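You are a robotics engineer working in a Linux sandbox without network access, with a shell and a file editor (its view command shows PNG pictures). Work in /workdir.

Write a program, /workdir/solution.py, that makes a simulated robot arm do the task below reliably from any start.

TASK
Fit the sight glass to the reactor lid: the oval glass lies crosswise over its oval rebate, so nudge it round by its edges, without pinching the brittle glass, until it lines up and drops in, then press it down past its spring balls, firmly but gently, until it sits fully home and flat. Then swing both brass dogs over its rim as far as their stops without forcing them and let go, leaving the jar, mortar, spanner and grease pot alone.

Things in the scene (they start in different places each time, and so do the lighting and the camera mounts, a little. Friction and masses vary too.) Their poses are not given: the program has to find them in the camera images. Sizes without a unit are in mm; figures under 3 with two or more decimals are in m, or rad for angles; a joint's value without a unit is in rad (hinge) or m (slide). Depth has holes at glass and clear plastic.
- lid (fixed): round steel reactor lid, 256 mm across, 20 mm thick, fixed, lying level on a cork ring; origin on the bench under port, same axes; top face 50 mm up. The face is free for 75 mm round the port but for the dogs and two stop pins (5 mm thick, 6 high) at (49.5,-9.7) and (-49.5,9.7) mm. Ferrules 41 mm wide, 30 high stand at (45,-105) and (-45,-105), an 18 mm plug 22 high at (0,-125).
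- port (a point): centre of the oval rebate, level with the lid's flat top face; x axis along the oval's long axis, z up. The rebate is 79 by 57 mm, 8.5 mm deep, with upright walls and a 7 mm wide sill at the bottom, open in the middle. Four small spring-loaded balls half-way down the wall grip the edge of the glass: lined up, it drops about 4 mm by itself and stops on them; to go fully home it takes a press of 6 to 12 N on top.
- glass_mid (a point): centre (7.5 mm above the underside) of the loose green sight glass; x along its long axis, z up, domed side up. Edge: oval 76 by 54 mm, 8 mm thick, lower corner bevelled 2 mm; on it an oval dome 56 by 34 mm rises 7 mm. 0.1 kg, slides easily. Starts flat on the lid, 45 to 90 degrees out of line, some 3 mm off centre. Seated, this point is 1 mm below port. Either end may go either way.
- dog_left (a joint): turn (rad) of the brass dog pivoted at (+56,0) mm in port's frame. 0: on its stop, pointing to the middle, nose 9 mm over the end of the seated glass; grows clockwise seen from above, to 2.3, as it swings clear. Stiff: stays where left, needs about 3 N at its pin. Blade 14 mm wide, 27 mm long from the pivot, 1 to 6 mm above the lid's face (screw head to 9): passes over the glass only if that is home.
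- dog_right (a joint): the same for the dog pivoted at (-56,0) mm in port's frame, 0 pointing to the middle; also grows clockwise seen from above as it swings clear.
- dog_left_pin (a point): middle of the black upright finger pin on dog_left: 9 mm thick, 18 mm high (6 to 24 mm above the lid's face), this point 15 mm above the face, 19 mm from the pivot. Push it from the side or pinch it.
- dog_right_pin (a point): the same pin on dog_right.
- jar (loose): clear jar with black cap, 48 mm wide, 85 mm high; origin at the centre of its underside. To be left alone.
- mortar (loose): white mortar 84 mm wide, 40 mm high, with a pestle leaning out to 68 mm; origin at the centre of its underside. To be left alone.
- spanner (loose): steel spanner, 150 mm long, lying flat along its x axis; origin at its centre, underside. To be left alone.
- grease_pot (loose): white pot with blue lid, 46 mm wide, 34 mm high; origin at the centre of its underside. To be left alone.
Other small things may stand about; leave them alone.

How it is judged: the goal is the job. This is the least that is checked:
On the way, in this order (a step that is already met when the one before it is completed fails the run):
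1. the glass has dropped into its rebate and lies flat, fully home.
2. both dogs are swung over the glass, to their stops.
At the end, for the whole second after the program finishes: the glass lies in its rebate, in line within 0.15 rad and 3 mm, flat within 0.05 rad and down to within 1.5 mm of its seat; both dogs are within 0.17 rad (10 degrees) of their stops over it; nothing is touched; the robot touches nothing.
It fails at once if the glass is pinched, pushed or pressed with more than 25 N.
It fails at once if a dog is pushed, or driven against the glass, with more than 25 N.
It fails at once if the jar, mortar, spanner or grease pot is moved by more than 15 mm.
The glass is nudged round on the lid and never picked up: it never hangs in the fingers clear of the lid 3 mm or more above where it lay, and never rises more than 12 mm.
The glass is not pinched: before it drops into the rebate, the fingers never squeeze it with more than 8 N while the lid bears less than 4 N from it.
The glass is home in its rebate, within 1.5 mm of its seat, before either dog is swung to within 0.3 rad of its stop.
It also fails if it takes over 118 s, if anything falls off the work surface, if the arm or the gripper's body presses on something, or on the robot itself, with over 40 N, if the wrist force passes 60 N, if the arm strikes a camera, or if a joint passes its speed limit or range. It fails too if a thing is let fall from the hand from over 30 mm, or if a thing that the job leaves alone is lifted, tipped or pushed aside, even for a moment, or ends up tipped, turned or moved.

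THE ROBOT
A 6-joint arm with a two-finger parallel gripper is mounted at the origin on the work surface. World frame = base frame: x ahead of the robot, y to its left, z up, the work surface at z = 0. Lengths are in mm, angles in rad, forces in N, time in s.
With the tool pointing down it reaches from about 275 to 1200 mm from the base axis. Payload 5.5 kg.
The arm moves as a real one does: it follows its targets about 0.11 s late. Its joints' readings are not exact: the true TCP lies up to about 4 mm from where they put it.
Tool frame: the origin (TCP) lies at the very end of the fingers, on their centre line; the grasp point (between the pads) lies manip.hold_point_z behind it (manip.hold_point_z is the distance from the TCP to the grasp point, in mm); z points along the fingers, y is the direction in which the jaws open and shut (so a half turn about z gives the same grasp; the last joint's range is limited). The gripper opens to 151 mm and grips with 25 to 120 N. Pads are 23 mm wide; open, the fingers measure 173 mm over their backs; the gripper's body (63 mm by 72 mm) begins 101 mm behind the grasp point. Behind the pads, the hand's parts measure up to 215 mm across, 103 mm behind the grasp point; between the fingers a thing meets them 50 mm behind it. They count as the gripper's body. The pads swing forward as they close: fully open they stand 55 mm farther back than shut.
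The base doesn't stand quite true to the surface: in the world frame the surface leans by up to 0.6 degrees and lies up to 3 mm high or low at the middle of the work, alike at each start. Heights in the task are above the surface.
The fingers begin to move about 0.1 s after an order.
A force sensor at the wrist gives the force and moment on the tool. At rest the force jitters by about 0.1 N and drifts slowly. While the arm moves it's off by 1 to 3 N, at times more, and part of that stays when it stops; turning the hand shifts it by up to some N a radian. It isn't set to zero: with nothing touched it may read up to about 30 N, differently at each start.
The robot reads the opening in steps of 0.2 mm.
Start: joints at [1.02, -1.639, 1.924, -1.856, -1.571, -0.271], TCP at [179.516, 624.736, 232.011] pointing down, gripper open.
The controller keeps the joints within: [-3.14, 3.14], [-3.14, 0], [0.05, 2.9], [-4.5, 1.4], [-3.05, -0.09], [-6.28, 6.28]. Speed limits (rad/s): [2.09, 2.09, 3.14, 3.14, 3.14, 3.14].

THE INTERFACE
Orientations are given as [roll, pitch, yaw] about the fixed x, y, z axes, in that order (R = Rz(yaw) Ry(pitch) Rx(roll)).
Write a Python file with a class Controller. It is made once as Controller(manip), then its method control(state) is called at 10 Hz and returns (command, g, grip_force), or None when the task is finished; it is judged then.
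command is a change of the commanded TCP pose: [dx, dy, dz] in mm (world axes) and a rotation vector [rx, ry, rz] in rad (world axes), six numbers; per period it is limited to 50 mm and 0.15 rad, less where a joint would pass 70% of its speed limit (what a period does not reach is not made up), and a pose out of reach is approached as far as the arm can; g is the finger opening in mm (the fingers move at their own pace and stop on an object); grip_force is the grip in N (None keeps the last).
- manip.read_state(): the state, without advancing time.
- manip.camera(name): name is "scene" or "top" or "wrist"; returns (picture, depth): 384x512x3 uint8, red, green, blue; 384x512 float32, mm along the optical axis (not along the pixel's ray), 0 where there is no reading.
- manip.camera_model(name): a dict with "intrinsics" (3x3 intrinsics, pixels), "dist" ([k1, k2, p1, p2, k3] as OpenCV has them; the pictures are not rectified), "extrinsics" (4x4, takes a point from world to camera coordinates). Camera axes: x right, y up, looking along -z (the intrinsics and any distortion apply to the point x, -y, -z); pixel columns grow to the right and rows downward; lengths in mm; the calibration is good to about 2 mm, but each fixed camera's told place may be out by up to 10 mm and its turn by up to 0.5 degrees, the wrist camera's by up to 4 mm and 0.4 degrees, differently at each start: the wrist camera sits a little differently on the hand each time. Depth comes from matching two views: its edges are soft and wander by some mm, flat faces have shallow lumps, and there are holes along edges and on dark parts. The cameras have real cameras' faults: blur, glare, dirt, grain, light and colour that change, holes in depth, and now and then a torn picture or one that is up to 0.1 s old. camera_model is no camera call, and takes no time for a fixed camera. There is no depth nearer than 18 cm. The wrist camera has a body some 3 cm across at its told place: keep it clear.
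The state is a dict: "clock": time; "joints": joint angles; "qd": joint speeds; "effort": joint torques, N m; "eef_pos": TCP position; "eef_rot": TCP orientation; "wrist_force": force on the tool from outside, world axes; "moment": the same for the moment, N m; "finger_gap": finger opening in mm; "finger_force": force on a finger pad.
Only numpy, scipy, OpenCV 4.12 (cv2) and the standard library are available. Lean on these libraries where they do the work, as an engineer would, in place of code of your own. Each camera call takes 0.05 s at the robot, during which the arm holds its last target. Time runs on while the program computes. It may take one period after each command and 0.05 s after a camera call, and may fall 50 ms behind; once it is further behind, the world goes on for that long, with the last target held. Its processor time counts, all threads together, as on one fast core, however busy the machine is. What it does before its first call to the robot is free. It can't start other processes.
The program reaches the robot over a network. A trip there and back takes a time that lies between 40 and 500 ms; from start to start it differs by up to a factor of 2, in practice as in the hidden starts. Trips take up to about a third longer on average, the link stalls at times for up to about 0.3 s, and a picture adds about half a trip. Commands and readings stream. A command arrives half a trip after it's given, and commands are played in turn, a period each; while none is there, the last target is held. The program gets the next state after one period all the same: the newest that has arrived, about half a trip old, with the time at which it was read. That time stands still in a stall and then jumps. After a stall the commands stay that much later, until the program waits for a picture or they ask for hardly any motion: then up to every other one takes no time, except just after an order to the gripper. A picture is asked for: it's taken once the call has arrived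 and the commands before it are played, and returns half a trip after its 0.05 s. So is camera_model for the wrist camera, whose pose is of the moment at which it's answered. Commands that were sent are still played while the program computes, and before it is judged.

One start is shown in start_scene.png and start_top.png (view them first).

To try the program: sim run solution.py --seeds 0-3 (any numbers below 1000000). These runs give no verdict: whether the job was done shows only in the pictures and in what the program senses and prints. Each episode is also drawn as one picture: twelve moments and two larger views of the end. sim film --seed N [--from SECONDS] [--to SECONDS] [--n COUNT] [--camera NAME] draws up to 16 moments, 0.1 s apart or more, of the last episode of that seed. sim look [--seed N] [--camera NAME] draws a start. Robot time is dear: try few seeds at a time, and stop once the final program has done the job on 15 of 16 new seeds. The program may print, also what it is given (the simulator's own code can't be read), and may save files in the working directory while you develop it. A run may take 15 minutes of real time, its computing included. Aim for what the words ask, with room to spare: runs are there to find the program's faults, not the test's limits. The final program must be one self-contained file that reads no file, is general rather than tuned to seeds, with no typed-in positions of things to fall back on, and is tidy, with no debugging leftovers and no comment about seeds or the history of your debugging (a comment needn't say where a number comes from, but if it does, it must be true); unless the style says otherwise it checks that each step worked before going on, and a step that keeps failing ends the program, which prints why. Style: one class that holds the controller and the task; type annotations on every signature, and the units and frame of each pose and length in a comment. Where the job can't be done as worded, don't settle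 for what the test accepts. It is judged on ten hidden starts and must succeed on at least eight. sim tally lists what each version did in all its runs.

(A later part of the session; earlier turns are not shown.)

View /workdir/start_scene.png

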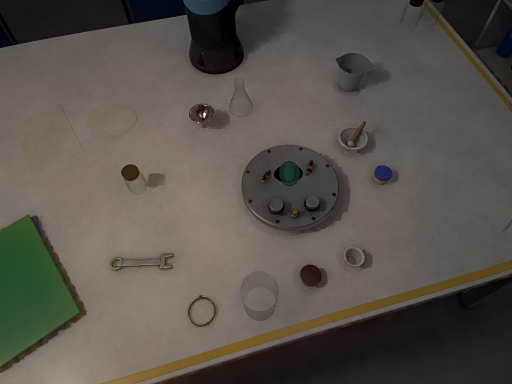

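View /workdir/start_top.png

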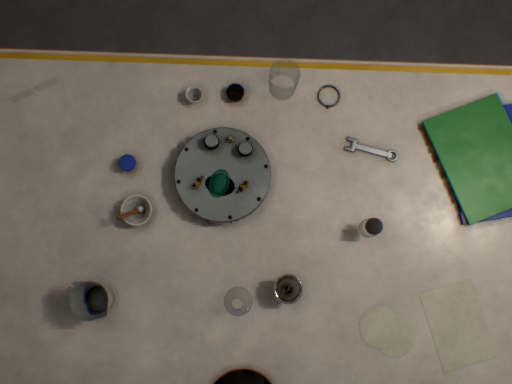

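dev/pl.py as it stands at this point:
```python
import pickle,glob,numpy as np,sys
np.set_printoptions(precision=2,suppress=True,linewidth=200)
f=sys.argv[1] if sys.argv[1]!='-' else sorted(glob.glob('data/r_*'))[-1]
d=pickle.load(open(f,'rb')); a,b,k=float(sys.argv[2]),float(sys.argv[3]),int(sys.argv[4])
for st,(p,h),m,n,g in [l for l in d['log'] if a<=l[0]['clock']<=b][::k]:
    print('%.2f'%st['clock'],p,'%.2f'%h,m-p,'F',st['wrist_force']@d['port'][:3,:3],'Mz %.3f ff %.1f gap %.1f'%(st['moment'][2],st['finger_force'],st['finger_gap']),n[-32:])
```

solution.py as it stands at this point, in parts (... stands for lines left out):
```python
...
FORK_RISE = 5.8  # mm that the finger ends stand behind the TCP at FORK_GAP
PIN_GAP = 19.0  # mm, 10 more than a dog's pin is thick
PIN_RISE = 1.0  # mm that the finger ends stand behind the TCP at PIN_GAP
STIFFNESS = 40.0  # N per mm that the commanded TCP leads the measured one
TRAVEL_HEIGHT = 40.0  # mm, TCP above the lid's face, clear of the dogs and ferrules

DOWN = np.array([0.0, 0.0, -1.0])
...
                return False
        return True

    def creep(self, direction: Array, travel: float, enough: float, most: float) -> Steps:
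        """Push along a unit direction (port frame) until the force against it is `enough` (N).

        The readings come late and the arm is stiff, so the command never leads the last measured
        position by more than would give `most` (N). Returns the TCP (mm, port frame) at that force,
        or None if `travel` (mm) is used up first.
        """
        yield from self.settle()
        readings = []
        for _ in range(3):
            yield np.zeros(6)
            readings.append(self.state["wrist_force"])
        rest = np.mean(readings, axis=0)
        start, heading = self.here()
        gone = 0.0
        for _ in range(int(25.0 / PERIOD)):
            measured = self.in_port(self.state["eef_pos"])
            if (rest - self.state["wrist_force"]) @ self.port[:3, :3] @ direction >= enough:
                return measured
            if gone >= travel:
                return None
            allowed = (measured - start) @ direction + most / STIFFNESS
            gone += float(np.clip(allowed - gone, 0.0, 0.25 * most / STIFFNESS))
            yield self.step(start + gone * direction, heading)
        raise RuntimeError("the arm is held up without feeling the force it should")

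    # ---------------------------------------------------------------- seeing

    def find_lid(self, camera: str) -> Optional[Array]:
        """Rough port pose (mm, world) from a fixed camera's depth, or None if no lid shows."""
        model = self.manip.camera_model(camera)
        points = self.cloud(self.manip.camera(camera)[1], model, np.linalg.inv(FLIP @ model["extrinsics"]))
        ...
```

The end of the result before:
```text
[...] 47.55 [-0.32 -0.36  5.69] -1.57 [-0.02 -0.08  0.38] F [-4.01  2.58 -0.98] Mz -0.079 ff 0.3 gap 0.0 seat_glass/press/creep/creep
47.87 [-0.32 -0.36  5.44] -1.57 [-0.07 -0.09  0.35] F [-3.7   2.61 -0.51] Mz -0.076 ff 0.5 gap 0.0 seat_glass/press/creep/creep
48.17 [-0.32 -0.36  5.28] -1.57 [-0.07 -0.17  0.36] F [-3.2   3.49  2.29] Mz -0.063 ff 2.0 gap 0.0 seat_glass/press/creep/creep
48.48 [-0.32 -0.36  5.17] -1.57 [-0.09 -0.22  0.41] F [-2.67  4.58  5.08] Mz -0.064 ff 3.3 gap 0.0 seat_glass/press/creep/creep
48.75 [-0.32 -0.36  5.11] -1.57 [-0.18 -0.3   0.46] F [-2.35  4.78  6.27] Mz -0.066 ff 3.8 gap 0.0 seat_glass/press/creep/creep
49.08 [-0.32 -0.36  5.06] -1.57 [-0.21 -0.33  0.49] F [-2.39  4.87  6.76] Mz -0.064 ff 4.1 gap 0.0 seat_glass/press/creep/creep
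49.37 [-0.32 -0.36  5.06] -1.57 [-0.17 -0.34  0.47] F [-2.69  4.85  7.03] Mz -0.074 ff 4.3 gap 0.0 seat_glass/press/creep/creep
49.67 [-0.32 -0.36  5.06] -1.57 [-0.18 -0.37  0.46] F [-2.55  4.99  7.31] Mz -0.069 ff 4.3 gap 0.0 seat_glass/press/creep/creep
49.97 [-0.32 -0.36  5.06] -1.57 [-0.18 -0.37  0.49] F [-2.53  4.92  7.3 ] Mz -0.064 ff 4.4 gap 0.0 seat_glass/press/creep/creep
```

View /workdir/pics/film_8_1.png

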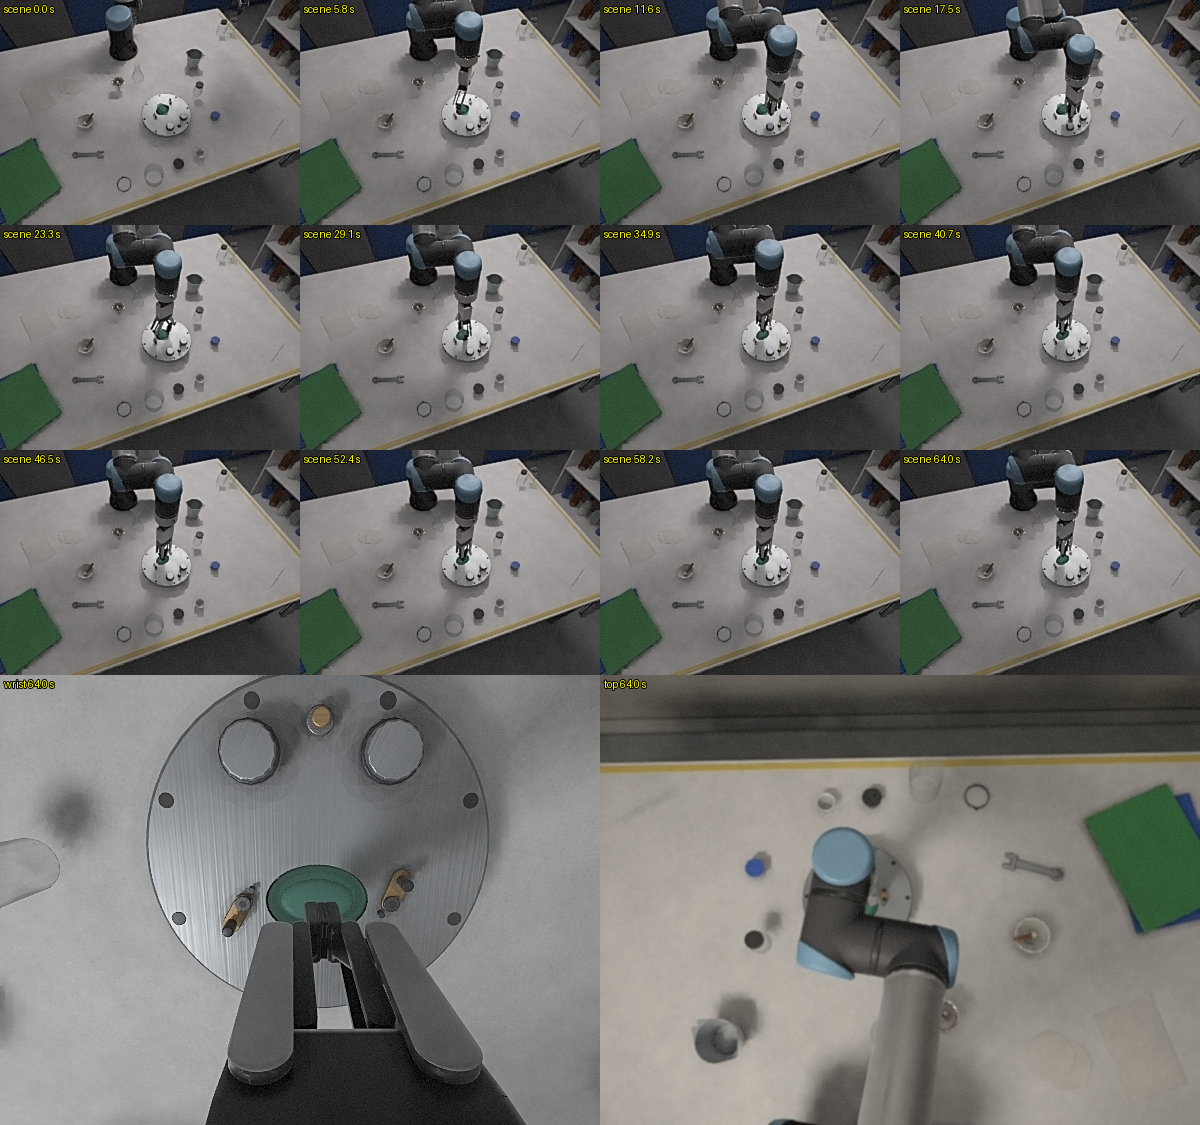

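```bash
cd /workdir; python3 - <<'E'
s=open('solution.py').read()
a=s.index("    def creep("); b=s.index("    # ---------------------------------------------------------------- seeing")
s=s[:a]+'''    def creep(self, direction: Array, travel: float, enough: float, most: float) -> Steps:
        """Push along a unit direction (port frame) until the force against it is `enough` (N).

        The readings come late and the arm is stiff, so no more motion is ever under way than would
        bring the force to `most` (N). Returns the TCP (mm, port frame) at the force asked for, or
        None if `travel` (mm) is used up first.
        """
        yield from self.settle()
        readings = []
        for _ in range(3):
            yield np.zeros(6)
            readings.append(self.state["wrist_force"])
        rest = np.mean(readings, axis=0)
        start, heading = self.here()
        sent = [0.0] * DELAY  # mm along the way, one for each period
        for _ in range(int(30.0 / PERIOD)):
            measured = self.in_port(self.state["eef_pos"])
            force = (rest - self.state["wrist_force"]) @ self.port[:3, :3] @ direction
            if force >= enough:
                return measured
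            if sent[-1] >= travel:
                return None
            # How much of the command the force already shows; the measured place bounds it when the link stalls.
            felt = min(sent[-DELAY], (measured - start) @ direction + max(force, 0.0) / SOFTEST)
            allowed = felt + (most - force) / STIFFEST
            sent.append(float(np.clip(allowed, sent[-1], sent[-1] + most / STIFFEST / DELAY)))
            yield self.step(start + sent[-1] * direction, heading)
        raise RuntimeError("the arm is held up without feeling the force it should")

'''+s[b:]
s=s.replace("STIFFNESS = 40.0  # N per mm that the commanded TCP leads the measured one\n","STIFFEST, SOFTEST = 34.0, 8.0  # N per mm of command, with the fingers against something fixed\nDELAY = 5  # periods from a command to the readings that show it\n")
open('solution.py','w').write(s)
E
cat solution.py dev/dbg.txt > dev/dbg2.py; cat >> dev/dbg2.py <<'E'
    def seat_glass(s,view):
        g=s.find_glass(view,0.0)
        yield from s.move(np.r_[g[:2],40],-np.pi/2)
        yield from s.move(np.r_[g[:2],17],-np.pi/2,60.)
        yield from s.creep(DOWN,6,8,12)
        yield from s.lift()
        yield from super().seat_glass(view)
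E
sim run dev/dbg2.py --seeds 2; python3 dev/pl.py - 0 120 1 | grep creep | grep -v settle| awk '{ if ($0 !~ /ff 0.0/) print }' | cut -c1-130
```

```text
seed 2: ran (97.82 s, 0.15 s of it while the program computed)
  peaks (forces smoothed over 0.04 s; joint_speed as a share of its limit): {'wrist_N': 16.52, 'joint_speed': 0.44}
  printed:
    data/r_222230719.pkl
    rough top (array([544.18, -24.76,  56.56]), np.float64(1.19))
    10.0167 cal True [532.69 -35.27  45.05] 1.24 [6, 6, 5]
    17.8333 creep [  0.01 -60.08   2.45]
    18.55 glass [0.74 1.76 0.87]
    27.85 creep [ 0.76  1.29 14.02]
    28.25 glass [0.74 1.76 0.87]
    41.6417 glass [-0.46 -0.61  0.02]
    57.375 creep [-0.45 -1.25  5.42]
    Pressed: the glass is -1.1 mm above its seat.
    The dogs stand 2.01 and 2.10 rad from their stops.
    73.5583 creep [36.42 -5.34 10.68]
    92.7583 creep [-36.44   5.82  11.45]
    The dogs stand -0.03 and 0.00 rad from their stops.
    Done: the glass is home and both dogs are on their stops.
seed 2 drawn, picture: /workdir/pics/film_9_2.png
1 run
17.62 [  0.   -60.     2.07] -3.14 [ 0.   -0.    0.46] F [-1.37  1.1  -6.05] Mz 0.026 ff 0.1 gap 0.0 touch_face/creep/creep
17.74 [  0.   -60.     1.95] -3.14 [ 0.01 -0.05  0.52] F [-1.42  2.02 -3.73] Mz 0.011 ff 1.2 gap 0.0 touch_face/creep/creep
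17.83 [ -0.   -60.     1.87] -3.14 [ 0.01 -0.08  0.59] F [-1.14  3.03 -2.15] Mz 0.010 ff 2.1 gap 0.0 touch_face/creep/creep
26.26 [ 0.74  1.76 14.11] -1.57 [ 0.   -0.02  0.26] F [-2.35  0.32 -5.86] Mz -0.002 ff 0.1 gap 0.0 seat_glass/creep/creep
26.35 [ 0.74  1.76 14.04] -1.57 [0.02 0.   0.26] F [-2.44  0.51 -5.29] Mz -0.002 ff 0.3 gap 0.0 seat_glass/creep/creep
26.37 [ 0.74  1.76 13.98] -1.57 [ 0.03 -0.06  0.33] F [-2.42  0.71 -5.57] Mz -0.005 ff 0.4 gap 0.0 seat_glass/creep/creep
26.55 [ 0.74  1.76 13.91] -1.57 [ 0.02 -0.08  0.32] F [-2.4   0.99 -4.44] Mz -0.005 ff 0.9 gap 0.0 seat_glass/creep/creep
26.63 [ 0.74  1.76 13.86] -1.57 [ 0.02 -0.1   0.33] F [-2.4   1.07 -3.74] Mz 0.001 ff 1.1 gap 0.0 seat_glass/creep/creep
26.75 [ 0.74  1.76 13.83] -1.57 [ 0.03 -0.17  0.37] F [-2.52  1.05 -3.16] Mz -0.003 ff 1.4 gap 0.0 seat_glass/creep/creep
26.86 [ 0.74  1.76 13.78] -1.57 [ 0.03 -0.18  0.39] F [-2.53  1.6  -2.5 ] Mz 0.000 ff 1.7 gap 0.0 seat_glass/creep/creep
26.96 [ 0.74  1.76 13.74] -1.57 [ 0.   -0.24  0.43] F [-2.46  1.79 -1.97] Mz 0.003 ff 2.0 gap 0.0 seat_glass/creep/creep
27.05 [ 0.74  1.76 13.68] -1.57 [ 0.05 -0.26  0.47] F [-2.4   1.59 -1.55] Mz -0.004 ff 2.2 gap 0.0 seat_glass/creep/creep
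27.15 [ 0.74  1.76 13.65] -1.57 [ 0.03 -0.27  0.47] F [-2.47  1.59 -1.45] Mz 0.006 ff 2.4 gap 0.0 seat_glass/creep/creep
27.26 [ 0.74  1.76 13.62] -1.57 [ 0.04 -0.3   0.48] F [-2.21  1.93 -0.56] Mz 0.009 ff 2.7 gap 0.0 seat_glass/creep/creep
27.35 [ 0.74  1.76 13.59] -1.57 [-0.   -0.33  0.49] F [-2.38  1.75 -0.53] Mz -0.003 ff 2.9 gap 0.0 seat_glass/creep/creep
27.46 [ 0.74  1.76 13.55] -1.57 [ 0.02 -0.39  0.55] F [-2.45  1.96  0.27] Mz 0.007 ff 3.2 gap 0.0 seat_glass/creep/creep
27.53 [ 0.74  1.76 13.52] -1.57 [ 0.05 -0.4   0.56] F [-2.71  1.93  0.37] Mz 0.004 ff 3.3 gap 0.0 seat_glass/creep/creep
27.64 [ 0.74  1.76 13.49] -1.57 [ 0.   -0.4   0.55] F [-2.29  1.96  0.99] Mz -0.001 ff 3.5 gap 0.0 seat_glass/creep/creep
27.75 [ 0.74  1.76 13.48] -1.57 [ 0.02 -0.45  0.58] F [-2.23  2.08  1.27] Mz 0.007 ff 3.7 gap 0.0 seat_glass/creep/creep
27.85 [ 0.74  1.76 13.46] -1.57 [ 0.03 -0.47  0.56] F [-2.44  2.17  1.85] Mz -0.007 ff 3.9 gap 0.0 seat_glass/creep/creep
52.97 [-0.46 -0.61  7.81] -1.57 [ 0.01 -0.04  0.41] F [-2.3   0.53 -6.05] Mz -0.010 ff 0.1 gap 0.0 ass/seat_glass/press/creep/cree
53.09 [-0.46 -0.61  7.71] -1.57 [ 0.02 -0.03  0.39] F [-2.12  0.46 -5.53] Mz -0.010 ff 0.3 gap 0.0 ass/seat_glass/press/creep/cree
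53.16 [-0.46 -0.61  7.6 ] -1.57 [ 0.01 -0.09  0.47] F [-2.21  0.54 -5.26] Mz -0.013 ff 0.4 gap 0.0 ass/seat_glass/press/creep/cree
53.29 [-0.46 -0.61  7.49] -1.57 [ 0.01 -0.07  0.46] F [-2.1   0.86 -4.77] Mz -0.003 ff 0.8 gap 0.0 ass/seat_glass/press/creep/cree
53.38 [-0.46 -0.61  7.39] -1.57 [ 0.02 -0.1   0.51] F [-2.03  1.07 -4.25] Mz -0.011 ff 1.0 gap 0.0 ass/seat_glass/press/creep/cree
53.49 [-0.46 -0.61  7.34] -1.57 [-0.01 -0.18  0.53] F [-2.12  1.31 -3.49] Mz -0.009 ff 1.4 gap -0.0 ass/seat_glass/press/creep/cre
53.58 [-0.46 -0.61  7.26] -1.57 [ 0.01 -0.17  0.5 ] F [-1.87  1.62 -2.85] Mz -0.004 ff 1.8 gap -0.0 ass/seat_glass/press/creep/cre
53.69 [-0.46 -0.61  7.17] -1.57 [ 0.01 -0.22  0.56] F [-1.78  2.05 -1.74] Mz -0.015 ff 2.2 gap -0.0 ass/seat_glass/press/creep/cre
53.79 [-0.46 -0.61  7.1 ] -1.57 [ 0.   -0.26  0.58] F [-1.88  2.17 -1.64] Mz -0.015 ff 2.5 gap -0.0 ass/seat_glass/press/creep/cre
53.88 [-0.46 -0.61  7.  ] -1.57 [ 0.01 -0.26  0.61] F [-1.59  0.21 -5.56] Mz -0.005 ff 0.1 gap -0.0 ass/seat_glass/press/creep/cre
53.98 [-0.46 -0.61  7.  ] -1.57 [-0.01 -0.15  0.44] F [-2.36  1.68 -3.08] Mz -0.018 ff 1.7 gap 0.0 ass/seat_glass/press/creep/cree
54.07 [-0.46 -0.61  6.9 ] -1.57 [-0.   -0.1   0.38] F [-1.91  0.56 -5.98] Mz 0.003 ff 0.3 gap -0.0 ass/seat_glass/press/creep/cree
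54.19 [-0.46 -0.61  6.79] -1.57 [ 0.02 -0.11  0.4 ] F [-1.96  0.94 -5.13] Mz -0.008 ff 0.6 gap -0.0 ass/seat_glass/press/creep/cre
54.29 [-0.46 -0.61  6.69] -1.57 [ 0.03 -0.09  0.42] F [-1.98  0.95 -4.46] Mz -0.009 ff 0.8 gap -0.0 ass/seat_glass/press/creep/cre
54.39 [-0.46 -0.61  6.58] -1.57 [ 0.   -0.16  0.55] F [-2.05  1.2  -4.07] Mz -0.006 ff 1.1 gap -0.0 ass/seat_glass/press/creep/cre
54.48 [-0.46 -0.61  6.54] -1.57 [-0.   -0.16  0.52] F [-2.21  1.05 -3.74] Mz -0.005 ff 1.2 gap -0.0 ass/seat_glass/press/creep/cre
54.57 [-0.46 -0.61  6.44] -1.57 [ 0.01 -0.17  0.54] F [-2.35  0.88 -3.98] Mz -0.005 ff 1.1 gap 0.0 ass/seat_glass/press/creep/cree
54.67 [-0.46 -0.61  6.34] -1.57 [-0.   -0.16  0.48] F [-2.37  0.5  -4.45] Mz -0.010 ff 0.9 gap -0.0 ass/seat_glass/press/creep/cre
54.77 [-0.46 -0.61  6.23] -1.57 [ 0.02 -0.16  0.5 ] F [-2.38  0.68 -4.97] Mz -0.015 ff 0.7 gap -0.0 ass/seat_glass/press/creep/cre
54.89 [-0.46 -0.61  6.13] -1.57 [-0.01 -0.17  0.55] F [-2.21  0.46 -5.12] Mz -0.005 ff 0.5 gap -0.0 ass/seat_glass/press/creep/cre
54.99 [-0.46 -0.61  6.04] -1.57 [ 0.01 -0.13  0.48] F [-2.3   0.62 -5.44] Mz -0.015 ff 0.4 gap 0.0 ass/seat_glass/press/creep/cree
55.08 [-0.46 -0.61  5.94] -1.57 [ 0.03 -0.13  0.49] F [-2.24  0.44 -5.8 ] Mz -0.010 ff 0.3 gap 0.0 ass/seat_glass/press/creep/cree
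55.19 [-0.46 -0.61  5.85] -1.57 [ 0.02 -0.09  0.44] F [-2.23  0.29 -5.76] Mz -0.012 ff 0.2 gap 0.0 ass/seat_glass/press/creep/cree
55.28 [-0.46 -0.61  5.75] -1.57 [ 0.02 -0.13  0.5 ] F [-2.01  0.7  -5.65] Mz -0.008 ff 0.2 gap 0.0 ass/seat_glass/press/creep/cree
55.38 [-0.46 -0.61  5.65] -1.57 [ 0.03 -0.09  0.47] F [-2.44  0.38 -5.58] Mz -0.011 ff 0.2 gap 0.0 ass/seat_glass/press/creep/cree
55.48 [-0.46 -0.61  5.55] -1.57 [ 0.01 -0.09  0.47] F [-2.12  0.56 -5.45] Mz -0.013 ff 0.3 gap 0.0 ass/seat_glass/press/creep/cree
55.58 [-0.46 -0.61  5.44] -1.57 [ 0.02 -0.13  0.51] F [-2.32  0.31 -5.41] Mz -0.008 ff 0.3 gap 0.0 ass/seat_glass/press/creep/cree
55.68 [-0.46 -0.61  5.35] -1.57 [ 0.04 -0.13  0.5 ] F [-2.07  0.55 -5.48] Mz -0.005 ff 0.3 gap 0.0 ass/seat_glass/press/creep/cree
55.77 [-0.46 -0.61  5.25] -1.57 [ 0.01 -0.14  0.53] F [-1.93  0.77 -4.77] Mz -0.006 ff 0.6 gap 0.0 ass/seat_glass/press/creep/cree
55.86 [-0.46 -0.61  5.17] -1.57 [ 0.   -0.14  0.54] F [-2.11  1.   -3.49] Mz 0.000 ff 1.1 gap 0.0 ass/seat_glass/press/creep/creep
55.86 [-0.46 -0.61  5.1 ] -1.57 [ 0.   -0.14  0.61] F [-2.11  1.   -3.49] Mz 0.000 ff 1.1 gap 0.0 ass/seat_glass/press/creep/creep
56.09 [-0.46 -0.61  4.99] -1.57 [ 0.05 -0.22  0.59] F [-1.75  2.63 -0.39] Mz 0.003 ff 2.9 gap 0.0 ass/seat_glass/press/creep/creep
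56.19 [-0.46 -0.61  4.99] -1.57 [ 0.05 -0.25  0.56] F [-1.91  3.03  0.63] Mz 0.007 ff 3.3 gap 0.0 ass/seat_glass/press/creep/creep
56.27 [-0.46 -0.61  4.92] -1.57 [ 0.04 -0.32  0.64] F [-1.95  3.82  1.99] Mz 0.005 ff 4.1 gap 0.0 ass/seat_glass/press/creep/creep
56.37 [-0.46 -0.61  4.88] -1.57 [ 0.04 -0.37  0.63] F [-1.87  3.86  3.21] Mz 0.007 ff 4.7 gap 0.0 ass/seat_glass/press/creep/creep
56.48 [-0.46 -0.61  4.85] -1.57 [ 0.03 -0.39  0.61] F [-1.9   4.17  3.71] Mz 0.009 ff 5.0 gap 0.0 ass/seat_glass/press/creep/creep
56.58 [-0.46 -0.61  4.76] -1.57 [ 0.03 -0.44  0.74] F [-2.07  4.57  4.77] Mz 0.013 ff 5.4 gap 0.0 ass/seat_glass/press/creep/creep
56.66 [-0.46 -0.61  4.76] -1.57 [ 0.03 -0.48  0.72] F [-1.85  4.73  5.03] Mz 0.008 ff 5.6 gap 0.0 ass/seat_glass/press/creep/creep
56.79 [-0.46 -0.61  4.72] -1.57 [ 0.03 -0.5   0.73] F [-2.29  4.78  5.7 ] Mz 0.007 ff 6.0 gap 0.0 ass/seat_glass/press/creep/creep
56.87 [-0.46 -0.61  4.71] -1.57 [ 0.02 -0.55  0.74] F [-2.05  4.89  6.35] Mz 0.013 ff 6.3 gap 0.0 ass/seat_glass/press/creep/creep
56.98 [-0.46 -0.61  4.69] -1.57 [ 0.   -0.6   0.76] F [-2.25  5.03  7.12] Mz 0.007 ff 6.6 gap 0.0 ass/seat_glass/press/creep/creep
57.08 [-0.46 -0.61  4.62] -1.57 [-0.02 -0.58  0.8 ] F [-2.28  5.    7.38] Mz 0.010 ff 6.8 gap 0.0 ass/seat_glass/press/creep/creep
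57.15 [-0.46 -0.61  4.62] -1.57 [-0.02 -0.61  0.81] F [-2.31  5.09  7.62] Mz 0.009 ff 6.9 gap 0.0 ass/seat_glass/press/creep/creep
57.28 [-0.46 -0.61  4.6 ] -1.57 [-0.01 -0.63  0.83] F [-2.45  5.47  8.16] Mz 0.009 ff 7.2 gap 0.0 ass/seat_glass/press/creep/creep
57.38 [-0.46 -0.61  4.6 ] -1.57 [ 0.   -0.65  0.82] F [-2.34  5.42  8.48] Mz 0.011 ff 7.4 gap 0.0 ass/seat_glass/press/creep/creep
67.43 [36.63 -2.46 11.  ] -0.12 [0.02 0.33 0.01] F [-1.49 -0.02 -6.23] Mz -0.023 ff 0.1 gap 18.9 close_dogs/swing/creep/creep
67.55 [36.63 -2.55 11.  ] -0.12 [ 0.02  0.35 -0.  ] F [-1.76  0.43 -5.81] Mz -0.021 ff 0.3 gap 19.1 close_dogs/swing/creep/creep
67.66 [36.63 -2.62 11.  ] -0.12 [-0.01  0.34  0.01] F [-1.87  1.05 -5.31] Mz -0.018 ff 0.6 gap 19.1 close_dogs/swing/creep/creep
67.75 [36.63 -2.68 11.  ] -0.12 [0.03 0.36 0.01] F [-1.91  1.2  -5.05] Mz -0.022 ff 0.8 gap 19.1 close_dogs/swing/creep/creep
67.86 [36.63 -2.75 11.  ] -0.12 [-0.01  0.41 -0.03] F [-1.88  1.82 -4.29] Mz -0.018 ff 1.1 gap 19.1 close_dogs/swing/creep/creep
67.92 [36.63 -2.82 11.  ] -0.12 [ 0.02  0.46 -0.05] F [-1.87  2.42 -3.94] Mz -0.019 ff 1.3 gap 19.1 close_dogs/swing/creep/creep
68.02 [36.63 -2.88 11.  ] -0.12 [ 0.    0.51 -0.08] F [-2.19  2.65 -3.66] Mz -0.013 ff 1.4 gap 19.1 close_dogs/swing/creep/creep
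68.16 [36.63 -2.94 11.  ] -0.12 [-0.03  0.44 -0.03] F [-2.47  2.72 -3.55] Mz -0.002 ff 1.5 gap 19.1 close_dogs/swing/creep/creep
68.23 [36.63 -3.01 11.  ] -0.12 [-0.03  0.44 -0.04] F [-2.53  2.68 -3.38] Mz -0.004 ff 1.5 gap 19.1 close_dogs/swing/creep/creep
68.35 [36.63 -3.08 11.  ] -0.12 [-0.03  0.44 -0.02] F [-2.86  3.07 -3.33] Mz -0.012 ff 1.5 gap 19.1 close_dogs/swing/creep/creep
68.46 [36.63 -3.13 11.  ] -0.12 [-0.03  0.48 -0.06] F [-2.8   2.83 -3.32] Mz -0.011 ff 1.5 gap 19.1 close_dogs/swing/creep/creep
68.51 [36.63 -3.2  11.  ] -0.12 [-0.05  0.45 -0.03] F [-2.89  3.01 -3.43] Mz -0.007 ff 1.5 gap 19.1 close_dogs/swing/creep/creep
68.65 [36.63 -3.26 11.  ] -0.12 [-0.06  0.46 -0.06] F [-2.99  3.12 -3.33] Mz 0.001 ff 1.6 gap 19.1 close_dogs/swing/creep/creep
68.76 [36.63 -3.32 11.  ] -0.12 [-0.08  0.46 -0.08] F [-3.09  2.89 -3.75] Mz -0.010 ff 1.5 gap 19.1 close_dogs/swing/creep/creep
68.85 [36.63 -3.4  11.  ] -0.12 [-0.09  0.5  -0.09] F [-2.96  3.06 -3.62] Mz 0.003 ff 1.6 gap 19.1 close_dogs/swing/creep/creep
68.92 [36.63 -3.45 11.  ] -0.12 [-0.08  0.52 -0.1 ] F [-3.08  3.02 -3.65] Mz -0.000 ff 1.6 gap 19.1 close_dogs/swing/creep/creep
69.06 [36.63 -3.52 11.  ] -0.12 [-0.1   0.49 -0.1 ] F [-3.42  2.93 -3.62] Mz 0.002 ff 1.6 gap 19.1 close_dogs/swing/creep/creep
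69.13 [36.63 -3.58 11.  ] -0.12 [-0.11  0.49 -0.05] F [-3.1   3.02 -3.81] Mz -0.001 ff 1.6 gap 19.1 close_dogs/swing/creep/creep
69.22 [36.63 -3.64 11.  ] -0.12 [-0.09  0.51 -0.1 ] F [-3.33  3.07 -3.99] Mz -0.005 ff 1.6 gap 19.1 close_dogs/swing/creep/creep
69.35 [36.63 -3.71 11.  ] -0.12 [-0.11  0.54 -0.12] F [-3.57  3.23 -4.01] Mz -0.004 ff 1.6 gap 19.1 close_dogs/swing/creep/creep
69.46 [36.63 -3.76 11.  ] -0.12 [-0.13  0.49 -0.1 ] F [-3.79  3.24 -3.7 ] Mz -0.002 ff 1.6 gap 19.1 close_dogs/swing/creep/creep
69.56 [36.63 -3.83 11.  ] -0.12 [-0.1   0.52 -0.11] F [-3.43  3.25 -4.15] Mz 0.006 ff 1.6 gap 19.1 close_dogs/swing/creep/creep
69.64 [36.63 -3.89 11.  ] -0.12 [-0.12  0.57 -0.13] F [-3.69  3.29 -3.97] Mz 0.004 ff 1.6 gap 19.1 close_dogs/swing/creep/creep
69.75 [36.63 -3.94 11.  ] -0.12 [-0.13  0.54 -0.14] F [-3.82  3.3  -3.77] Mz 0.001 ff 1.6 gap 19.1 close_dogs/swing/creep/creep
69.86 [36.63 -4.02 11.  ] -0.12 [-0.16  0.54 -0.11] F [-3.99  3.52 -3.94] Mz 0.007 ff 1.6 gap 19.1 close_dogs/swing/creep/creep
69.95 [36.63 -4.06 11.  ] -0.12 [-0.12  0.55 -0.15] F [-3.73  3.34 -4.25] Mz 0.007 ff 1.6 gap 19.1 close_dogs/swing/creep/creep
70.06 [36.63 -4.14 11.  ] -0.12 [-0.14  0.56 -0.14] F [-3.9   3.33 -4.3 ] Mz 0.003 ff 1.6 gap 19.1 close_dogs/swing/creep/creep
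70.12 [36.63 -4.2  11.  ] -0.12 [-0.15  0.58 -0.13] F [-3.83  3.47 -4.07] Mz -0.001 ff 1.6 gap 19.1 close_dogs/swing/creep/creep
70.25 [36.63 -4.25 11.  ] -0.12 [-0.19  0.52 -0.11] F [-4.22  3.42 -4.06] Mz 0.009 ff 1.6 gap 19.1 close_dogs/swing/creep/creep
70.33 [36.63 -4.33 11.  ] -0.12 [-0.17  0.64 -0.18] F [-3.71  3.12 -4.22] Mz 0.005 ff 1.6 gap 19.1 close_dogs/swing/creep/creep
70.44 [36.63 -4.37 11.  ] -0.12 [-0.17  0.6  -0.16] F [-3.93  3.3  -4.1 ] Mz 0.005 ff 1.6 gap 19.1 close_dogs/swing/creep/creep
70.56 [36.63 -4.44 11.  ] -0.12 [-0.12  0.63 -0.19] F [-4.15  3.5  -4.35] Mz 0.006 ff 1.6 gap 19.1 close_dogs/swing/creep/creep
70.65 [36.63 -4.5  11.  ] -0.12 [-0.17  0.57 -0.14] F [-4.36  3.18 -4.38] Mz -0.000 ff 1.6 gap 19.1 close_dogs/swing/creep/creep
70.76 [36.63 -4.56 11.  ] -0.12 [-0.15  0.6  -0.19] F [-4.4   3.32 -4.37] Mz 0.005 ff 1.6 gap 19.1 close_dogs/swing/creep/creep
70.86 [36.63 -4.63 11.  ] -0.12 [-0.18  0.56 -0.14] F [-4.45  3.11 -4.31] Mz 0.004 ff 1.6 gap 19.1 close_dogs/swing/creep/creep
70.95 [36.63 -4.68 11.  ] -0.12 [-0.16  0.62 -0.2 ] F [-4.04  3.13 -4.41] Mz 0.006 ff 1.6 gap 19.1 close_dogs/swing/creep/creep
71.05 [36.63 -4.76 11.  ] -0.12 [-0.17  0.6  -0.17] F [-4.25  3.28 -4.73] Mz 0.000 ff 1.6 gap 19.1 close_dogs/swing/creep/creep
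71.16 [36.63 -4.81 11.  ] -0.12 [-0.14  0.63 -0.21] F [-4.27  3.33 -4.56] Mz 0.007 ff 1.6 gap 19.1 close_dogs/swing/creep/creep
71.25 [36.63 -4.87 11.  ] -0.12 [-0.18  0.62 -0.2 ] F [-4.48  3.16 -4.55] Mz 0.011 ff 1.6 gap 19.1 close_dogs/swing/creep/creep
71.34 [36.63 -4.95 11.  ] -0.12 [-0.16  0.62 -0.17] F [-4.1   3.23 -4.94] Mz 0.003 ff 1.6 gap 19.1 close_dogs/swing/creep/creep
71.44 [36.63 -5.   11.  ] -0.12 [-0.14  0.64 -0.22] F [-4.    3.29 -4.95] Mz 0.007 ff 1.6 gap 19.1 close_dogs/swing/creep/creep
71.55 [36.63 -5.07 11.  ] -0.12 [-0.17  0.63 -0.19] F [-4.15  3.1  -4.76] Mz 0.009 ff 1.6 gap 19.1 close_dogs/swing/creep/creep
71.65 [36.63 -5.12 11.  ] -0.12 [-0.18  0.62 -0.19] F [-4.48  3.34 -4.67] Mz 0.004 ff 1.6 gap 19.1 close_dogs/swing/creep/creep
71.76 [36.63 -5.17 11.  ] -0.12 [-0.19  0.65 -0.24] F [-4.13  3.08 -5.01] Mz 0.004 ff 1.5 gap 19.1 close_dogs/swing/creep/creep
71.82 [36.63 -5.25 11.  ] -0.12 [-0.14  0.72 -0.27] F [-4.09  3.09 -5.  ] Mz 0.004 ff 1.5 gap 19.1 close_dogs/swing/creep/creep
< truncated lines 131-133 >
...0.63 -0.2 ] F [-4.44  3.14 -4.74] Mz 0.011 ff 1.6 gap 19.1 close_dogs/swing/creep/creep
72.26 [36.63 -5.49 11.  ] -0.12 [-0.17  0.65 -0.22] F [-4.14  3.2  -5.04] Mz 0.005 ff 1.5 gap 19.1 close_dogs/swing/creep/creep
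72.34 [36.63 -5.56 11.  ] -0.12 [-0.16  0.71 -0.23] F [-3.99  3.21 -4.72] Mz 0.013 ff 1.5 gap 19.1 close_dogs/swing/creep/creep
72.46 [36.63 -5.57 11.  ] -0.12 [-0.19  0.65 -0.25] F [-4.18  3.21 -5.01] Mz 0.015 ff 1.5 gap 19.1 close_dogs/swing/creep/creep
72.54 [36.63 -5.65 11.  ] -0.12 [-0.2   0.64 -0.23] F [-4.25  3.2  -4.96] Mz 0.011 ff 1.5 gap 19.1 close_dogs/swing/creep/creep
72.64 [36.63 -5.73 11.  ] -0.12 [-0.21  0.63 -0.21] F [-4.02  3.11 -5.21] Mz 0.011 ff 1.5 gap 19.1 close_dogs/swing/creep/creep
72.74 [36.63 -5.8  11.  ] -0.12 [-0.16  0.68 -0.23] F [-4.02  3.23 -5.05] Mz 0.014 ff 1.5 gap 19.1 close_dogs/swing/creep/creep
72.86 [36.63 -5.86 11.  ] -0.12 [-0.17  0.69 -0.24] F [-4.39  3.39 -4.85] Mz 0.006 ff 1.6 gap 19.1 close_dogs/swing/creep/creep
72.96 [36.63 -5.87 11.  ] -0.12 [-0.18  0.7  -0.26] F [-4.    3.93 -4.5 ] Mz 0.012 ff 1.9 gap 19.1 close_dogs/swing/creep/creep
73.03 [36.63 -5.94 11.  ] -0.12 [-0.19  0.7  -0.27] F [-4.33  4.43 -4.3 ] Mz 0.018 ff 2.1 gap 19.1 close_dogs/swing/creep/creep
73.15 [36.63 -6.01 11.  ] -0.12 [-0.18  0.76 -0.29] F [-4.47  4.92 -3.64] Mz 0.016 ff 2.3 gap 19.1 close_dogs/swing/creep/creep
73.26 [36.63 -6.06 11.  ] -0.12 [-0.19  0.78 -0.3 ] F [-4.45  4.93 -3.42] Mz 0.018 ff 2.5 gap 19.1 close_dogs/swing/creep/creep
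73.36 [36.63 -6.12 11.  ] -0.12 [-0.18  0.81 -0.29] F [-4.43  5.58 -3.05] Mz 0.023 ff 2.6 gap 19.1 close_dogs/swing/creep/creep
73.45 [36.63 -6.12 11.  ] -0.12 [-0.19  0.79 -0.3 ] F [-4.47  5.83 -2.77] Mz 0.023 ff 2.8 gap 19.1 close_dogs/swing/creep/creep
73.56 [36.63 -6.17 11.  ] -0.12 [-0.21  0.83 -0.32] F [-4.51  6.34 -2.24] Mz 0.022 ff 3.1 gap 19.1 close_dogs/swing/creep/creep
82.86 [-36.63   1.9   11.  ] -0.12 [ 0.04 -0.1   0.08] F [-1.51 -0.94 -5.98] Mz -0.021 ff 0.2 gap 19.1 close_dogs/swing/creep/cree
82.92 [-36.63   1.9   11.  ] -0.12 [ 0.02 -0.13  0.1 ] F [-1.64 -1.   -6.05] Mz -0.023 ff 0.2 gap 19.1 close_dogs/swing/creep/cree
83.03 [-36.63   1.9   11.  ] -0.12 [ 0.02 -0.07  0.06] F [-1.78 -1.11 -6.03] Mz -0.024 ff 0.2 gap 19.1 close_dogs/swing/creep/cree
83.14 [-36.63   1.98  11.  ] -0.12 [ 0.03 -0.18  0.08] F [-1.46 -0.7  -5.99] Mz -0.028 ff 0.2 gap 19.1 close_dogs/swing/creep/cree
83.26 [-36.63   2.06  11.  ] -0.12 [ 0.03 -0.28  0.1 ] F [-1.51 -0.87 -5.98] Mz -0.024 ff 0.2 gap 19.1 close_dogs/swing/creep/cree
83.36 [-36.63   2.14  11.  ] -0.12 [ 0.01 -0.35  0.09] F [-1.64 -0.99 -6.08] Mz -0.025 ff 0.2 gap 19.1 close_dogs/swing/creep/cree
83.46 [-36.63   2.2   11.  ] -0.12 [ 0.02 -0.37  0.09] F [-1.76 -1.2  -6.06] Mz -0.025 ff 0.3 gap 19.1 close_dogs/swing/creep/cree
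83.55 [-36.63   2.26  11.  ] -0.12 [ 0.01 -0.38  0.08] F [-1.39 -1.65 -6.29] Mz -0.013 ff 0.4 gap 19.1 close_dogs/swing/creep/cree
83.65 [-36.63   2.34  11.  ] -0.12 [ 0.01 -0.42  0.1 ] F [-1.45 -1.71 -6.48] Mz -0.023 ff 0.6 gap 19.1 close_dogs/swing/creep/cree
83.75 [-36.63   2.4   11.  ] -0.12 [-0.   -0.45  0.1 ] F [-1.48 -2.17 -6.7 ] Mz -0.018 ff 0.8 gap 19.1 close_dogs/swing/creep/cree
83.85 [-36.63   2.47  11.  ] -0.12 [ 0.03 -0.49  0.14] F [-1.49 -2.43 -7.16] Mz -0.020 ff 1.0 gap 19.1 close_dogs/swing/creep/cree
83.91 [-36.63   2.52  11.  ] -0.12 [ 0.01 -0.55  0.17] F [-1.44 -2.68 -7.04] Mz -0.018 ff 1.1 gap 19.1 close_dogs/swing/creep/cree
84.06 [-36.63   2.54  11.  ] -0.12 [ 0.02 -0.52  0.2 ] F [-1.26 -3.44 -7.62] Mz -0.019 ff 1.4 gap 19.1 close_dogs/swing/creep/cree
84.13 [-36.63   2.62  11.  ] -0.12 [ 0.03 -0.57  0.2 ] F [-1.12 -3.44 -7.68] Mz -0.010 ff 1.4 gap 19.1 close_dogs/swing/creep/cree
84.26 [-36.63   2.7   11.  ] -0.12 [ 0.03 -0.56  0.18] F [-0.97 -3.43 -7.69] Mz -0.022 ff 1.5 gap 19.1 close_dogs/swing/creep/cree
84.35 [-36.63   2.78  11.  ] -0.12 [ 0.05 -0.59  0.2 ] F [-0.9  -3.44 -7.55] Mz -0.015 ff 1.5 gap 19.1 close_dogs/swing/creep/cree
84.46 [-36.63   2.83  11.  ] -0.12 [ 0.03 -0.61  0.18] F [-0.88 -3.66 -7.87] Mz -0.018 ff 1.5 gap 19.1 close_dogs/swing/creep/cree
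84.55 [-36.63   2.87  11.  ] -0.12 [ 0.06 -0.6   0.19] F [-0.97 -3.64 -7.79] Mz -0.016 ff 1.5 gap 19.1 close_dogs/swing/creep/cree
84.66 [-36.63   2.94  11.  ] -0.12 [ 0.08 -0.61  0.21] F [-0.6  -3.88 -7.69] Mz -0.004 ff 1.6 gap 19.1 close_dogs/swing/creep/cree
84.75 [-36.63   3.02  11.  ] -0.12 [ 0.1  -0.59  0.18] F [-0.38 -3.8  -8.2 ] Mz -0.014 ff 1.6 gap 19.1 close_dogs/swing/creep/cree
84.86 [-36.63   3.1   11.  ] -0.12 [ 0.1  -0.63  0.22] F [-0.15 -3.84 -8.14] Mz -0.003 ff 1.6 gap 19.1 close_dogs/swing/creep/cree
84.95 [-36.63   3.15  11.  ] -0.12 [ 0.11 -0.65  0.22] F [-0.08 -3.95 -7.87] Mz -0.005 ff 1.6 gap 19.1 close_dogs/swing/creep/cree
85.03 [-36.63   3.2   11.  ] -0.12 [ 0.12 -0.61  0.16] F [ 0.11 -3.75 -8.  ] Mz -0.008 ff 1.6 gap 19.1 close_dogs/swing/creep/cree
85.14 [-36.63   3.26  11.  ] -0.12 [ 0.16 -0.64  0.21] F [ 0.36 -3.99 -8.04] Mz 0.002 ff 1.6 gap 19.1 close_dogs/swing/creep/creep
85.22 [-36.63   3.32  11.  ] -0.12 [ 0.15 -0.59  0.17] F [ 0.5  -4.09 -8.06] Mz 0.000 ff 1.7 gap 19.1 close_dogs/swing/creep/creep
85.34 [-36.63   3.4   11.  ] -0.12 [ 0.18 -0.63  0.21] F [ 0.77 -4.01 -8.17] Mz -0.001 ff 1.7 gap 19.1 close_dogs/swing/creep/cree
85.42 [-36.63   3.47  11.  ] -0.12 [ 0.16 -0.69  0.22] F [ 0.65 -4.1  -8.15] Mz 0.009 ff 1.7 gap 19.1 close_dogs/swing/creep/creep
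85.54 [-36.63   3.49  11.  ] -0.12 [ 0.16 -0.65  0.24] F [ 0.9  -4.24 -7.82] Mz 0.004 ff 1.7 gap 19.1 close_dogs/swing/creep/creep
85.63 [-36.63   3.56  11.  ] -0.12 [ 0.18 -0.64  0.19] F [ 1.04 -4.23 -8.03] Mz 0.007 ff 1.7 gap 19.1 close_dogs/swing/creep/creep
85.74 [-36.63   3.63  11.  ] -0.12 [ 0.2  -0.6   0.17] F [ 1.18 -4.39 -8.13] Mz 0.002 ff 1.7 gap 19.1 close_dogs/swing/creep/creep
85.81 [-36.63   3.71  11.  ] -0.12 [ 0.23 -0.67  0.19] F [ 1.54 -4.46 -7.99] Mz 0.016 ff 1.7 gap 19.1 close_dogs/swing/creep/creep
85.91 [-36.63   3.78  11.  ] -0.12 [ 0.18 -0.67  0.19] F [ 0.93 -4.18 -7.76] Mz 0.001 ff 1.7 gap 19.1 close_dogs/swing/creep/creep
86.04 [-36.63   3.81  11.  ] -0.12 [ 0.2  -0.69  0.24] F [ 1.08 -4.22 -7.64] Mz 0.003 ff 1.7 gap 19.1 close_dogs/swing/creep/creep
86.13 [-36.63   3.83  11.  ] -0.12 [ 0.22 -0.62  0.23] F [ 1.25 -4.08 -7.73] Mz -0.001 ff 1.7 gap 19.1 close_dogs/swing/creep/cree
86.21 [-36.63   3.91  11.  ] -0.12 [ 0.23 -0.65  0.22] F [ 1.49 -4.06 -7.75] Mz 0.007 ff 1.7 gap 19.1 close_dogs/swing/creep/creep
86.34 [-36.63   3.97  11.  ] -0.12 [ 0.21 -0.63  0.24] F [ 1.04 -4.27 -7.5 ] Mz -0.003 ff 1.7 gap 19.1 close_dogs/swing/creep/cree
86.46 [-36.63   4.05  11.  ] -0.12 [ 0.21 -0.69  0.25] F [ 1.12 -4.22 -7.25] Mz 0.008 ff 1.7 gap 19.1 close_dogs/swing/creep/creep
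86.56 [-36.63   4.08  11.  ] -0.12 [ 0.22 -0.66  0.26] F [ 1.11 -4.18 -7.21] Mz 0.010 ff 1.7 gap 19.1 close_dogs/swing/creep/creep
86.66 [-36.63   4.13  11.  ] -0.12 [ 0.23 -0.65  0.24] F [ 1.19 -4.21 -7.64] Mz 0.008 ff 1.7 gap 19.1 close_dogs/swing/creep/creep
86.76 [-36.63   4.2   11.  ] -0.12 [ 0.21 -0.64  0.22] F [ 1.35 -4.43 -7.58] Mz 0.009 ff 1.7 gap 19.1 close_dogs/swing/creep/creep
86.85 [-36.63   4.28  11.  ] -0.12 [ 0.21 -0.66  0.24] F [ 1.12 -4.03 -7.29] Mz 0.002 ff 1.7 gap 19.1 close_dogs/swing/creep/creep
86.96 [-36.63   4.32  11.  ] -0.12 [ 0.21 -0.71  0.28] F [ 1.13 -4.33 -7.33] Mz 0.013 ff 1.7 gap 19.1 close_dogs/swing/creep/creep
87.05 [-36.63   4.34  11.  ] -0.12 [ 0.23 -0.66  0.26] F [ 1.33 -4.26 -7.05] Mz 0.007 ff 1.7 gap 19.1 close_dogs/swing/creep/creep
87.15 [-36.63   4.4   11.  ] -0.12 [ 0.23 -0.64  0.24] F [ 1.4  -4.18 -7.11] Mz 0.007 ff 1.7 gap 19.1 close_dogs/swing/creep/creep
87.25 [-36.63   4.47  11.  ] -0.12 [ 0.24 -0.69  0.29] F [ 1.54 -4.34 -7.37] Mz 0.015 ff 1.7 gap 19.1 close_dogs/swing/creep/creep
87.36 [-36.63   4.51  11.  ] -0.12 [ 0.2  -0.67  0.29] F [ 1.25 -4.08 -6.85] Mz 0.008 ff 1.6 gap 19.1 close_dogs/swing/creep/creep
87.46 [-36.63   4.55  11.  ] -0.12 [ 0.21 -0.65  0.29] F [ 1.26 -4.07 -7.12] Mz 0.001 ff 1.6 gap 19.1 close_dogs/swing/creep/creep
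87.53 [-36.63   4.6   11.  ] -0.12 [ 0.19 -0.7   0.29] F [ 1.27 -4.18 -7.02] Mz 0.006 ff 1.7 gap 19.1 close_dogs/swing/creep/creep
87.66 [-36.63   4.61  11.  ] -0.12 [ 0.23 -0.6   0.27] F [ 1.4  -4.31 -7.15] Mz 0.010 ff 1.7 gap 19.1 close_dogs/swing/creep/creep
87.76 [-36.63   4.7   11.  ] -0.12 [ 0.21 -0.66  0.28] F [ 1.52 -4.19 -7.  ] Mz 0.012 ff 1.7 gap 19.1 close_dogs/swing/creep/creep
87.86 [-36.63   4.75  11.  ] -0.12 [ 0.19 -0.66  0.28] F [ 1.06 -4.02 -6.75] Mz -0.000 ff 1.6 gap 19.1 close_dogs/swing/creep/cree
87.96 [-36.63   4.8   11.  ] -0.12 [ 0.19 -0.66  0.28] F [ 1.42 -3.92 -6.73] Mz 0.005 ff 1.6 gap 19.1 close_dogs/swing/creep/creep
88.04 [-36.63   4.82  11.  ] -0.12 [ 0.19 -0.68  0.3 ] F [ 1.28 -4.14 -7.03] Mz 0.007 ff 1.6 gap 19.1 close_dogs/swing/creep/creep
88.14 [-36.63   4.85  11.  ] -0.12 [ 0.2  -0.64  0.29] F [ 1.47 -4.14 -6.64] Mz 0.004 ff 1.6 gap 19.1 close_dogs/swing/creep/creep
88.22 [-36.63   4.91  11.  ] -0.12 [ 0.22 -0.66  0.29] F [ 1.62 -4.23 -6.75] Mz 0.013 ff 1.6 gap 19.1 close_dogs/swing/creep/creep
88.35 [-36.63   4.97  11.  ] -0.12 [ 0.24 -0.64  0.27] F [ 1.62 -4.05 -6.89] Mz 0.016 ff 1.6 gap 19.1 close_dogs/swing/creep/creep
88.45 [-36.63   5.04  11.  ] -0.12 [ 0.19 -0.66  0.27] F [ 1.2  -4.06 -6.79] Mz 0.008 ff 1.6 gap 19.1 close_dogs/swing/creep/creep
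88.56 [-36.63   5.08  11.  ] -0.12 [ 0.19 -0.68  0.27] F [ 1.16 -4.01 -6.67] Mz 0.004 ff 1.6 gap 19.1 close_dogs/swing/creep/creep
88.64 [-36.63   5.1   11.  ] -0.12 [ 0.18 -0.69  0.3 ] F [ 1.27 -4.2  -6.59] Mz 0.006 ff 1.6 gap 19.1 close_dogs/swing/creep/creep
88.76 [-36.63   5.12  11.  ] -0.12 [ 0.23 -0.63  0.31] F [ 1.47 -4.24 -6.48] Mz 0.010 ff 1.6 gap 19.1 close_dogs/swing/creep/creep
88.86 [-36.63   5.2   11.  ] -0.12 [ 0.22 -0.65  0.28] F [ 1.63 -4.21 -6.67] Mz 0.006 ff 1.6 gap 19.1 close_dogs/swing/creep/creep
88.95 [-36.63   5.28  11.  ] -0.12 [ 0.21 -0.7   0.3 ] F [ 1.08 -4.25 -6.69] Mz 0.003 ff 1.6 gap 19.1 close_dogs/swing/creep/creep
89.05 [-36.63   5.3   11.  ] -0.12 [ 0.18 -0.66  0.27] F [ 1.11 -3.84 -6.46] Mz 0.001 ff 1.6 gap 19.1 close_dogs/swing/creep/creep
89.10 [-36.63   5.32  11.  ] -0.12 [ 0.18 -0.71  0.31] F [ 1.24 -3.95 -6.46] Mz 0.007 ff 1.6 gap 19.1 close_dogs/swing/creep/creep
89.23 [-36.63   5.32  11.  ] -0.12 [ 0.21 -0.62  0.31] F [ 1.39 -3.77 -6.3 ] Mz -0.002 ff 1.6 gap 19.1 close_dogs/swing/creep/cree
89.30 [-36.63   5.38  11.  ] -0.12 [ 0.2  -0.62  0.3 ] F [ 1.41 -3.82 -6.45] Mz 0.012 ff 1.6 gap 19.1 close_dogs/swing/creep/creep
89.45 [-36.63   5.44  11.  ] -0.12 [ 0.23 -0.59  0.27] F [ 1.52 -3.97 -6.49] Mz 0.007 ff 1.6 gap 19.1 close_dogs/swing/creep/creep
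89.56 [-36.63   5.52  11.  ] -0.12 [ 0.17 -0.63  0.26] F [ 0.97 -3.9  -6.25] Mz 0.011 ff 1.5 gap 19.1 close_dogs/swing/creep/creep
89.64 [-36.63   5.58  11.  ] -0.12 [ 0.18 -0.7   0.28] F [ 1.03 -3.75 -6.22] Mz 0.004 ff 1.6 gap 19.1 close_dogs/swing/creep/creep
89.72 [-36.63   5.58  11.  ] -0.12 [ 0.2  -0.68  0.28] F [ 0.99 -4.03 -6.22] Mz -0.001 ff 1.6 gap 19.1 close_dogs/swing/creep/cree
89.84 [-36.63   5.6   11.  ] -0.12 [ 0.19 -0.67  0.31] F [ 1.2  -3.77 -6.41] Mz 0.014 ff 1.6 gap 19.1 close_dogs/swing/creep/creep
89.94 [-36.63   5.6   11.  ] -0.12 [ 0.19 -0.6   0.33] F [ 1.32 -3.9  -6.17] Mz -0.005 ff 1.6 gap 19.1 close_dogs/swing/creep/cree
90.04 [-36.63   5.69  11.  ] -0.12 [ 0.18 -0.62  0.29] F [ 0.94 -3.57 -6.14] Mz 0.005 ff 1.5 gap 19.1 close_dogs/swing/creep/creep
90.14 [-36.63   5.72  11.  ] -0.12 [ 0.16 -0.67  0.34] F [ 1.05 -3.75 -6.15] Mz 0.003 ff 1.5 gap 19.1 close_dogs/swing/creep/creep
90.25 [-36.63   5.72  11.  ] -0.12 [ 0.18 -0.62  0.31] F [ 1.08 -3.7  -6.3 ] Mz 0.013 ff 1.5 gap 19.1 close_dogs/swing/creep/creep
90.34 [-36.63   5.77  11.  ] -0.12 [ 0.19 -0.62  0.29] F [ 0.93 -3.76 -6.24] Mz 0.010 ff 1.5 gap 19.1 close_dogs/swing/creep/creep
90.44 [-36.63   5.83  11.  ] -0.12 [ 0.2  -0.65  0.3 ] F [ 1.34 -3.82 -6.15] Mz 0.004 ff 1.5 gap 19.1 close_dogs/swing/creep/creep
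90.53 [-36.63   5.86  11.  ] -0.12 [ 0.19 -0.63  0.28] F [ 1.34 -3.83 -6.28] Mz 0.011 ff 1.5 gap 19.1 close_dogs/swing/creep/creep
90.62 [-36.63   5.91  11.  ] -0.12 [ 0.19 -0.68  0.31] F [ 1.39 -3.79 -6.23] Mz 0.007 ff 1.5 gap 19.1 close_dogs/swing/creep/creep
90.76 [-36.63   5.91  11.  ] -0.12 [ 0.21 -0.61  0.31] F [ 1.26 -3.72 -6.01] Mz 0.001 ff 1.6 gap 19.1 close_dogs/swing/creep/creep
90.85 [-36.63   5.97  11.  ] -0.12 [ 0.2  -0.63  0.28] F [ 0.83 -3.88 -6.17] Mz 0.012 ff 1.5 gap 19.1 close_dogs/swing/creep/creep
90.93 [-36.63   6.03  11.  ] -0.12 [ 0.18 -0.65  0.3 ] F [ 1.05 -3.8  -6.01] Mz 0.005 ff 1.5 gap 19.1 close_dogs/swing/creep/creep
91.04 [-36.63   6.06  11.  ] -0.12 [ 0.2  -0.65  0.31] F [ 0.95 -3.92 -6.29] Mz 0.011 ff 1.5 gap 19.1 close_dogs/swing/creep/creep
91.15 [-36.63   6.1   11.  ] -0.12 [ 0.19 -0.65  0.29] F [ 1.13 -3.74 -6.19] Mz -0.003 ff 1.5 gap 19.1 close_dogs/swing/creep/cree
91.24 [-36.63   6.12  11.  ] -0.12 [ 0.19 -0.67  0.34] F [ 1.19 -3.78 -5.95] Mz 0.003 ff 1.5 gap 19.1 close_dogs/swing/creep/creep
91.36 [-36.63   6.12  11.  ] -0.12 [ 0.2  -0.62  0.33] F [ 1.18 -3.97 -6.13] Mz 0.003 ff 1.6 gap 19.1 close_dogs/swing/creep/creep
91.43 [-36.63   6.19  11.  ] -0.12 [ 0.19 -0.65  0.32] F [ 1.34 -3.95 -6.39] Mz 0.002 ff 1.7 gap 19.1 close_dogs/swing/creep/creep
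91.56 [-36.63   6.24  11.  ] -0.12 [ 0.2  -0.66  0.31] F [ 1.43 -4.55 -6.62] Mz 0.009 ff 1.8 gap 19.1 close_dogs/swing/creep/creep
91.66 [-36.63   6.32  11.  ] -0.12 [ 0.19 -0.69  0.28] F [ 1.26 -4.43 -6.49] Mz 0.013 ff 1.8 gap 19.1 close_dogs/swing/creep/creep
91.76 [-36.63   6.37  11.  ] -0.12 [ 0.22 -0.73  0.28] F [ 1.18 -4.7  -6.67] Mz 0.011 ff 1.9 gap 19.1 close_dogs/swing/creep/creep
91.85 [-36.63   6.4   11.  ] -0.12 [ 0.21 -0.76  0.33] F [ 1.49 -4.96 -6.95] Mz 0.015 ff 2.1 gap 19.1 close_dogs/swing/creep/creep
91.94 [-36.63   6.43  11.  ] -0.12 [ 0.19 -0.8   0.38] F [ 1.65 -5.17 -7.25] Mz 0.007 ff 2.2 gap 19.1 close_dogs/swing/creep/creep
92.06 [-36.63   6.44  11.  ] -0.12 [ 0.19 -0.74  0.35] F [ 1.65 -5.64 -7.43] Mz 0.010 ff 2.4 gap 19.1 close_dogs/swing/creep/creep
92.15 [-36.63   6.52  11.  ] -0.12 [ 0.19 -0.82  0.39] F [ 1.5  -5.82 -7.52] Mz 0.008 ff 2.5 gap 19.1 close_dogs/swing/creep/creep
92.20 [-36.63   6.57  11.  ] -0.12 [ 0.2  -0.86  0.38] F [ 1.35 -6.12 -7.7 ] Mz 0.007 ff 2.6 gap 19.1 close_dogs/swing/creep/creep
92.31 [-36.63   6.61  11.  ] -0.12 [ 0.19 -0.87  0.38] F [ 1.37 -6.29 -8.  ] Mz 0.012 ff 2.7 gap 19.1 close_dogs/swing/creep/creep
92.44 [-36.63   6.66  11.  ] -0.12 [ 0.18 -0.9   0.38] F [ 1.55 -6.44 -8.08] Mz 0.012 ff 2.8 gap 19.1 close_dogs/swing/creep/creep
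92.56 [-36.63   6.69  11.  ] -0.12 [ 0.21 -0.89  0.41] F [ 1.54 -7.02 -8.33] Mz 0.014 ff 3.0 gap 19.1 close_dogs/swing/creep/creep
92.66 [-36.63   6.75  11.  ] -0.12 [ 0.21 -0.93  0.41] F [ 1.79 -7.21 -8.51] Mz 0.012 ff 3.2 gap 19.1 close_dogs/swing/creep/creep
92.76 [-36.63   6.8   11.  ] -0.12 [ 0.2  -0.98  0.45] F [ 1.72 -7.63 -8.81] Mz -0.000 ff 3.3 gap 19.1 close_dogs/swing/creep/cree
```

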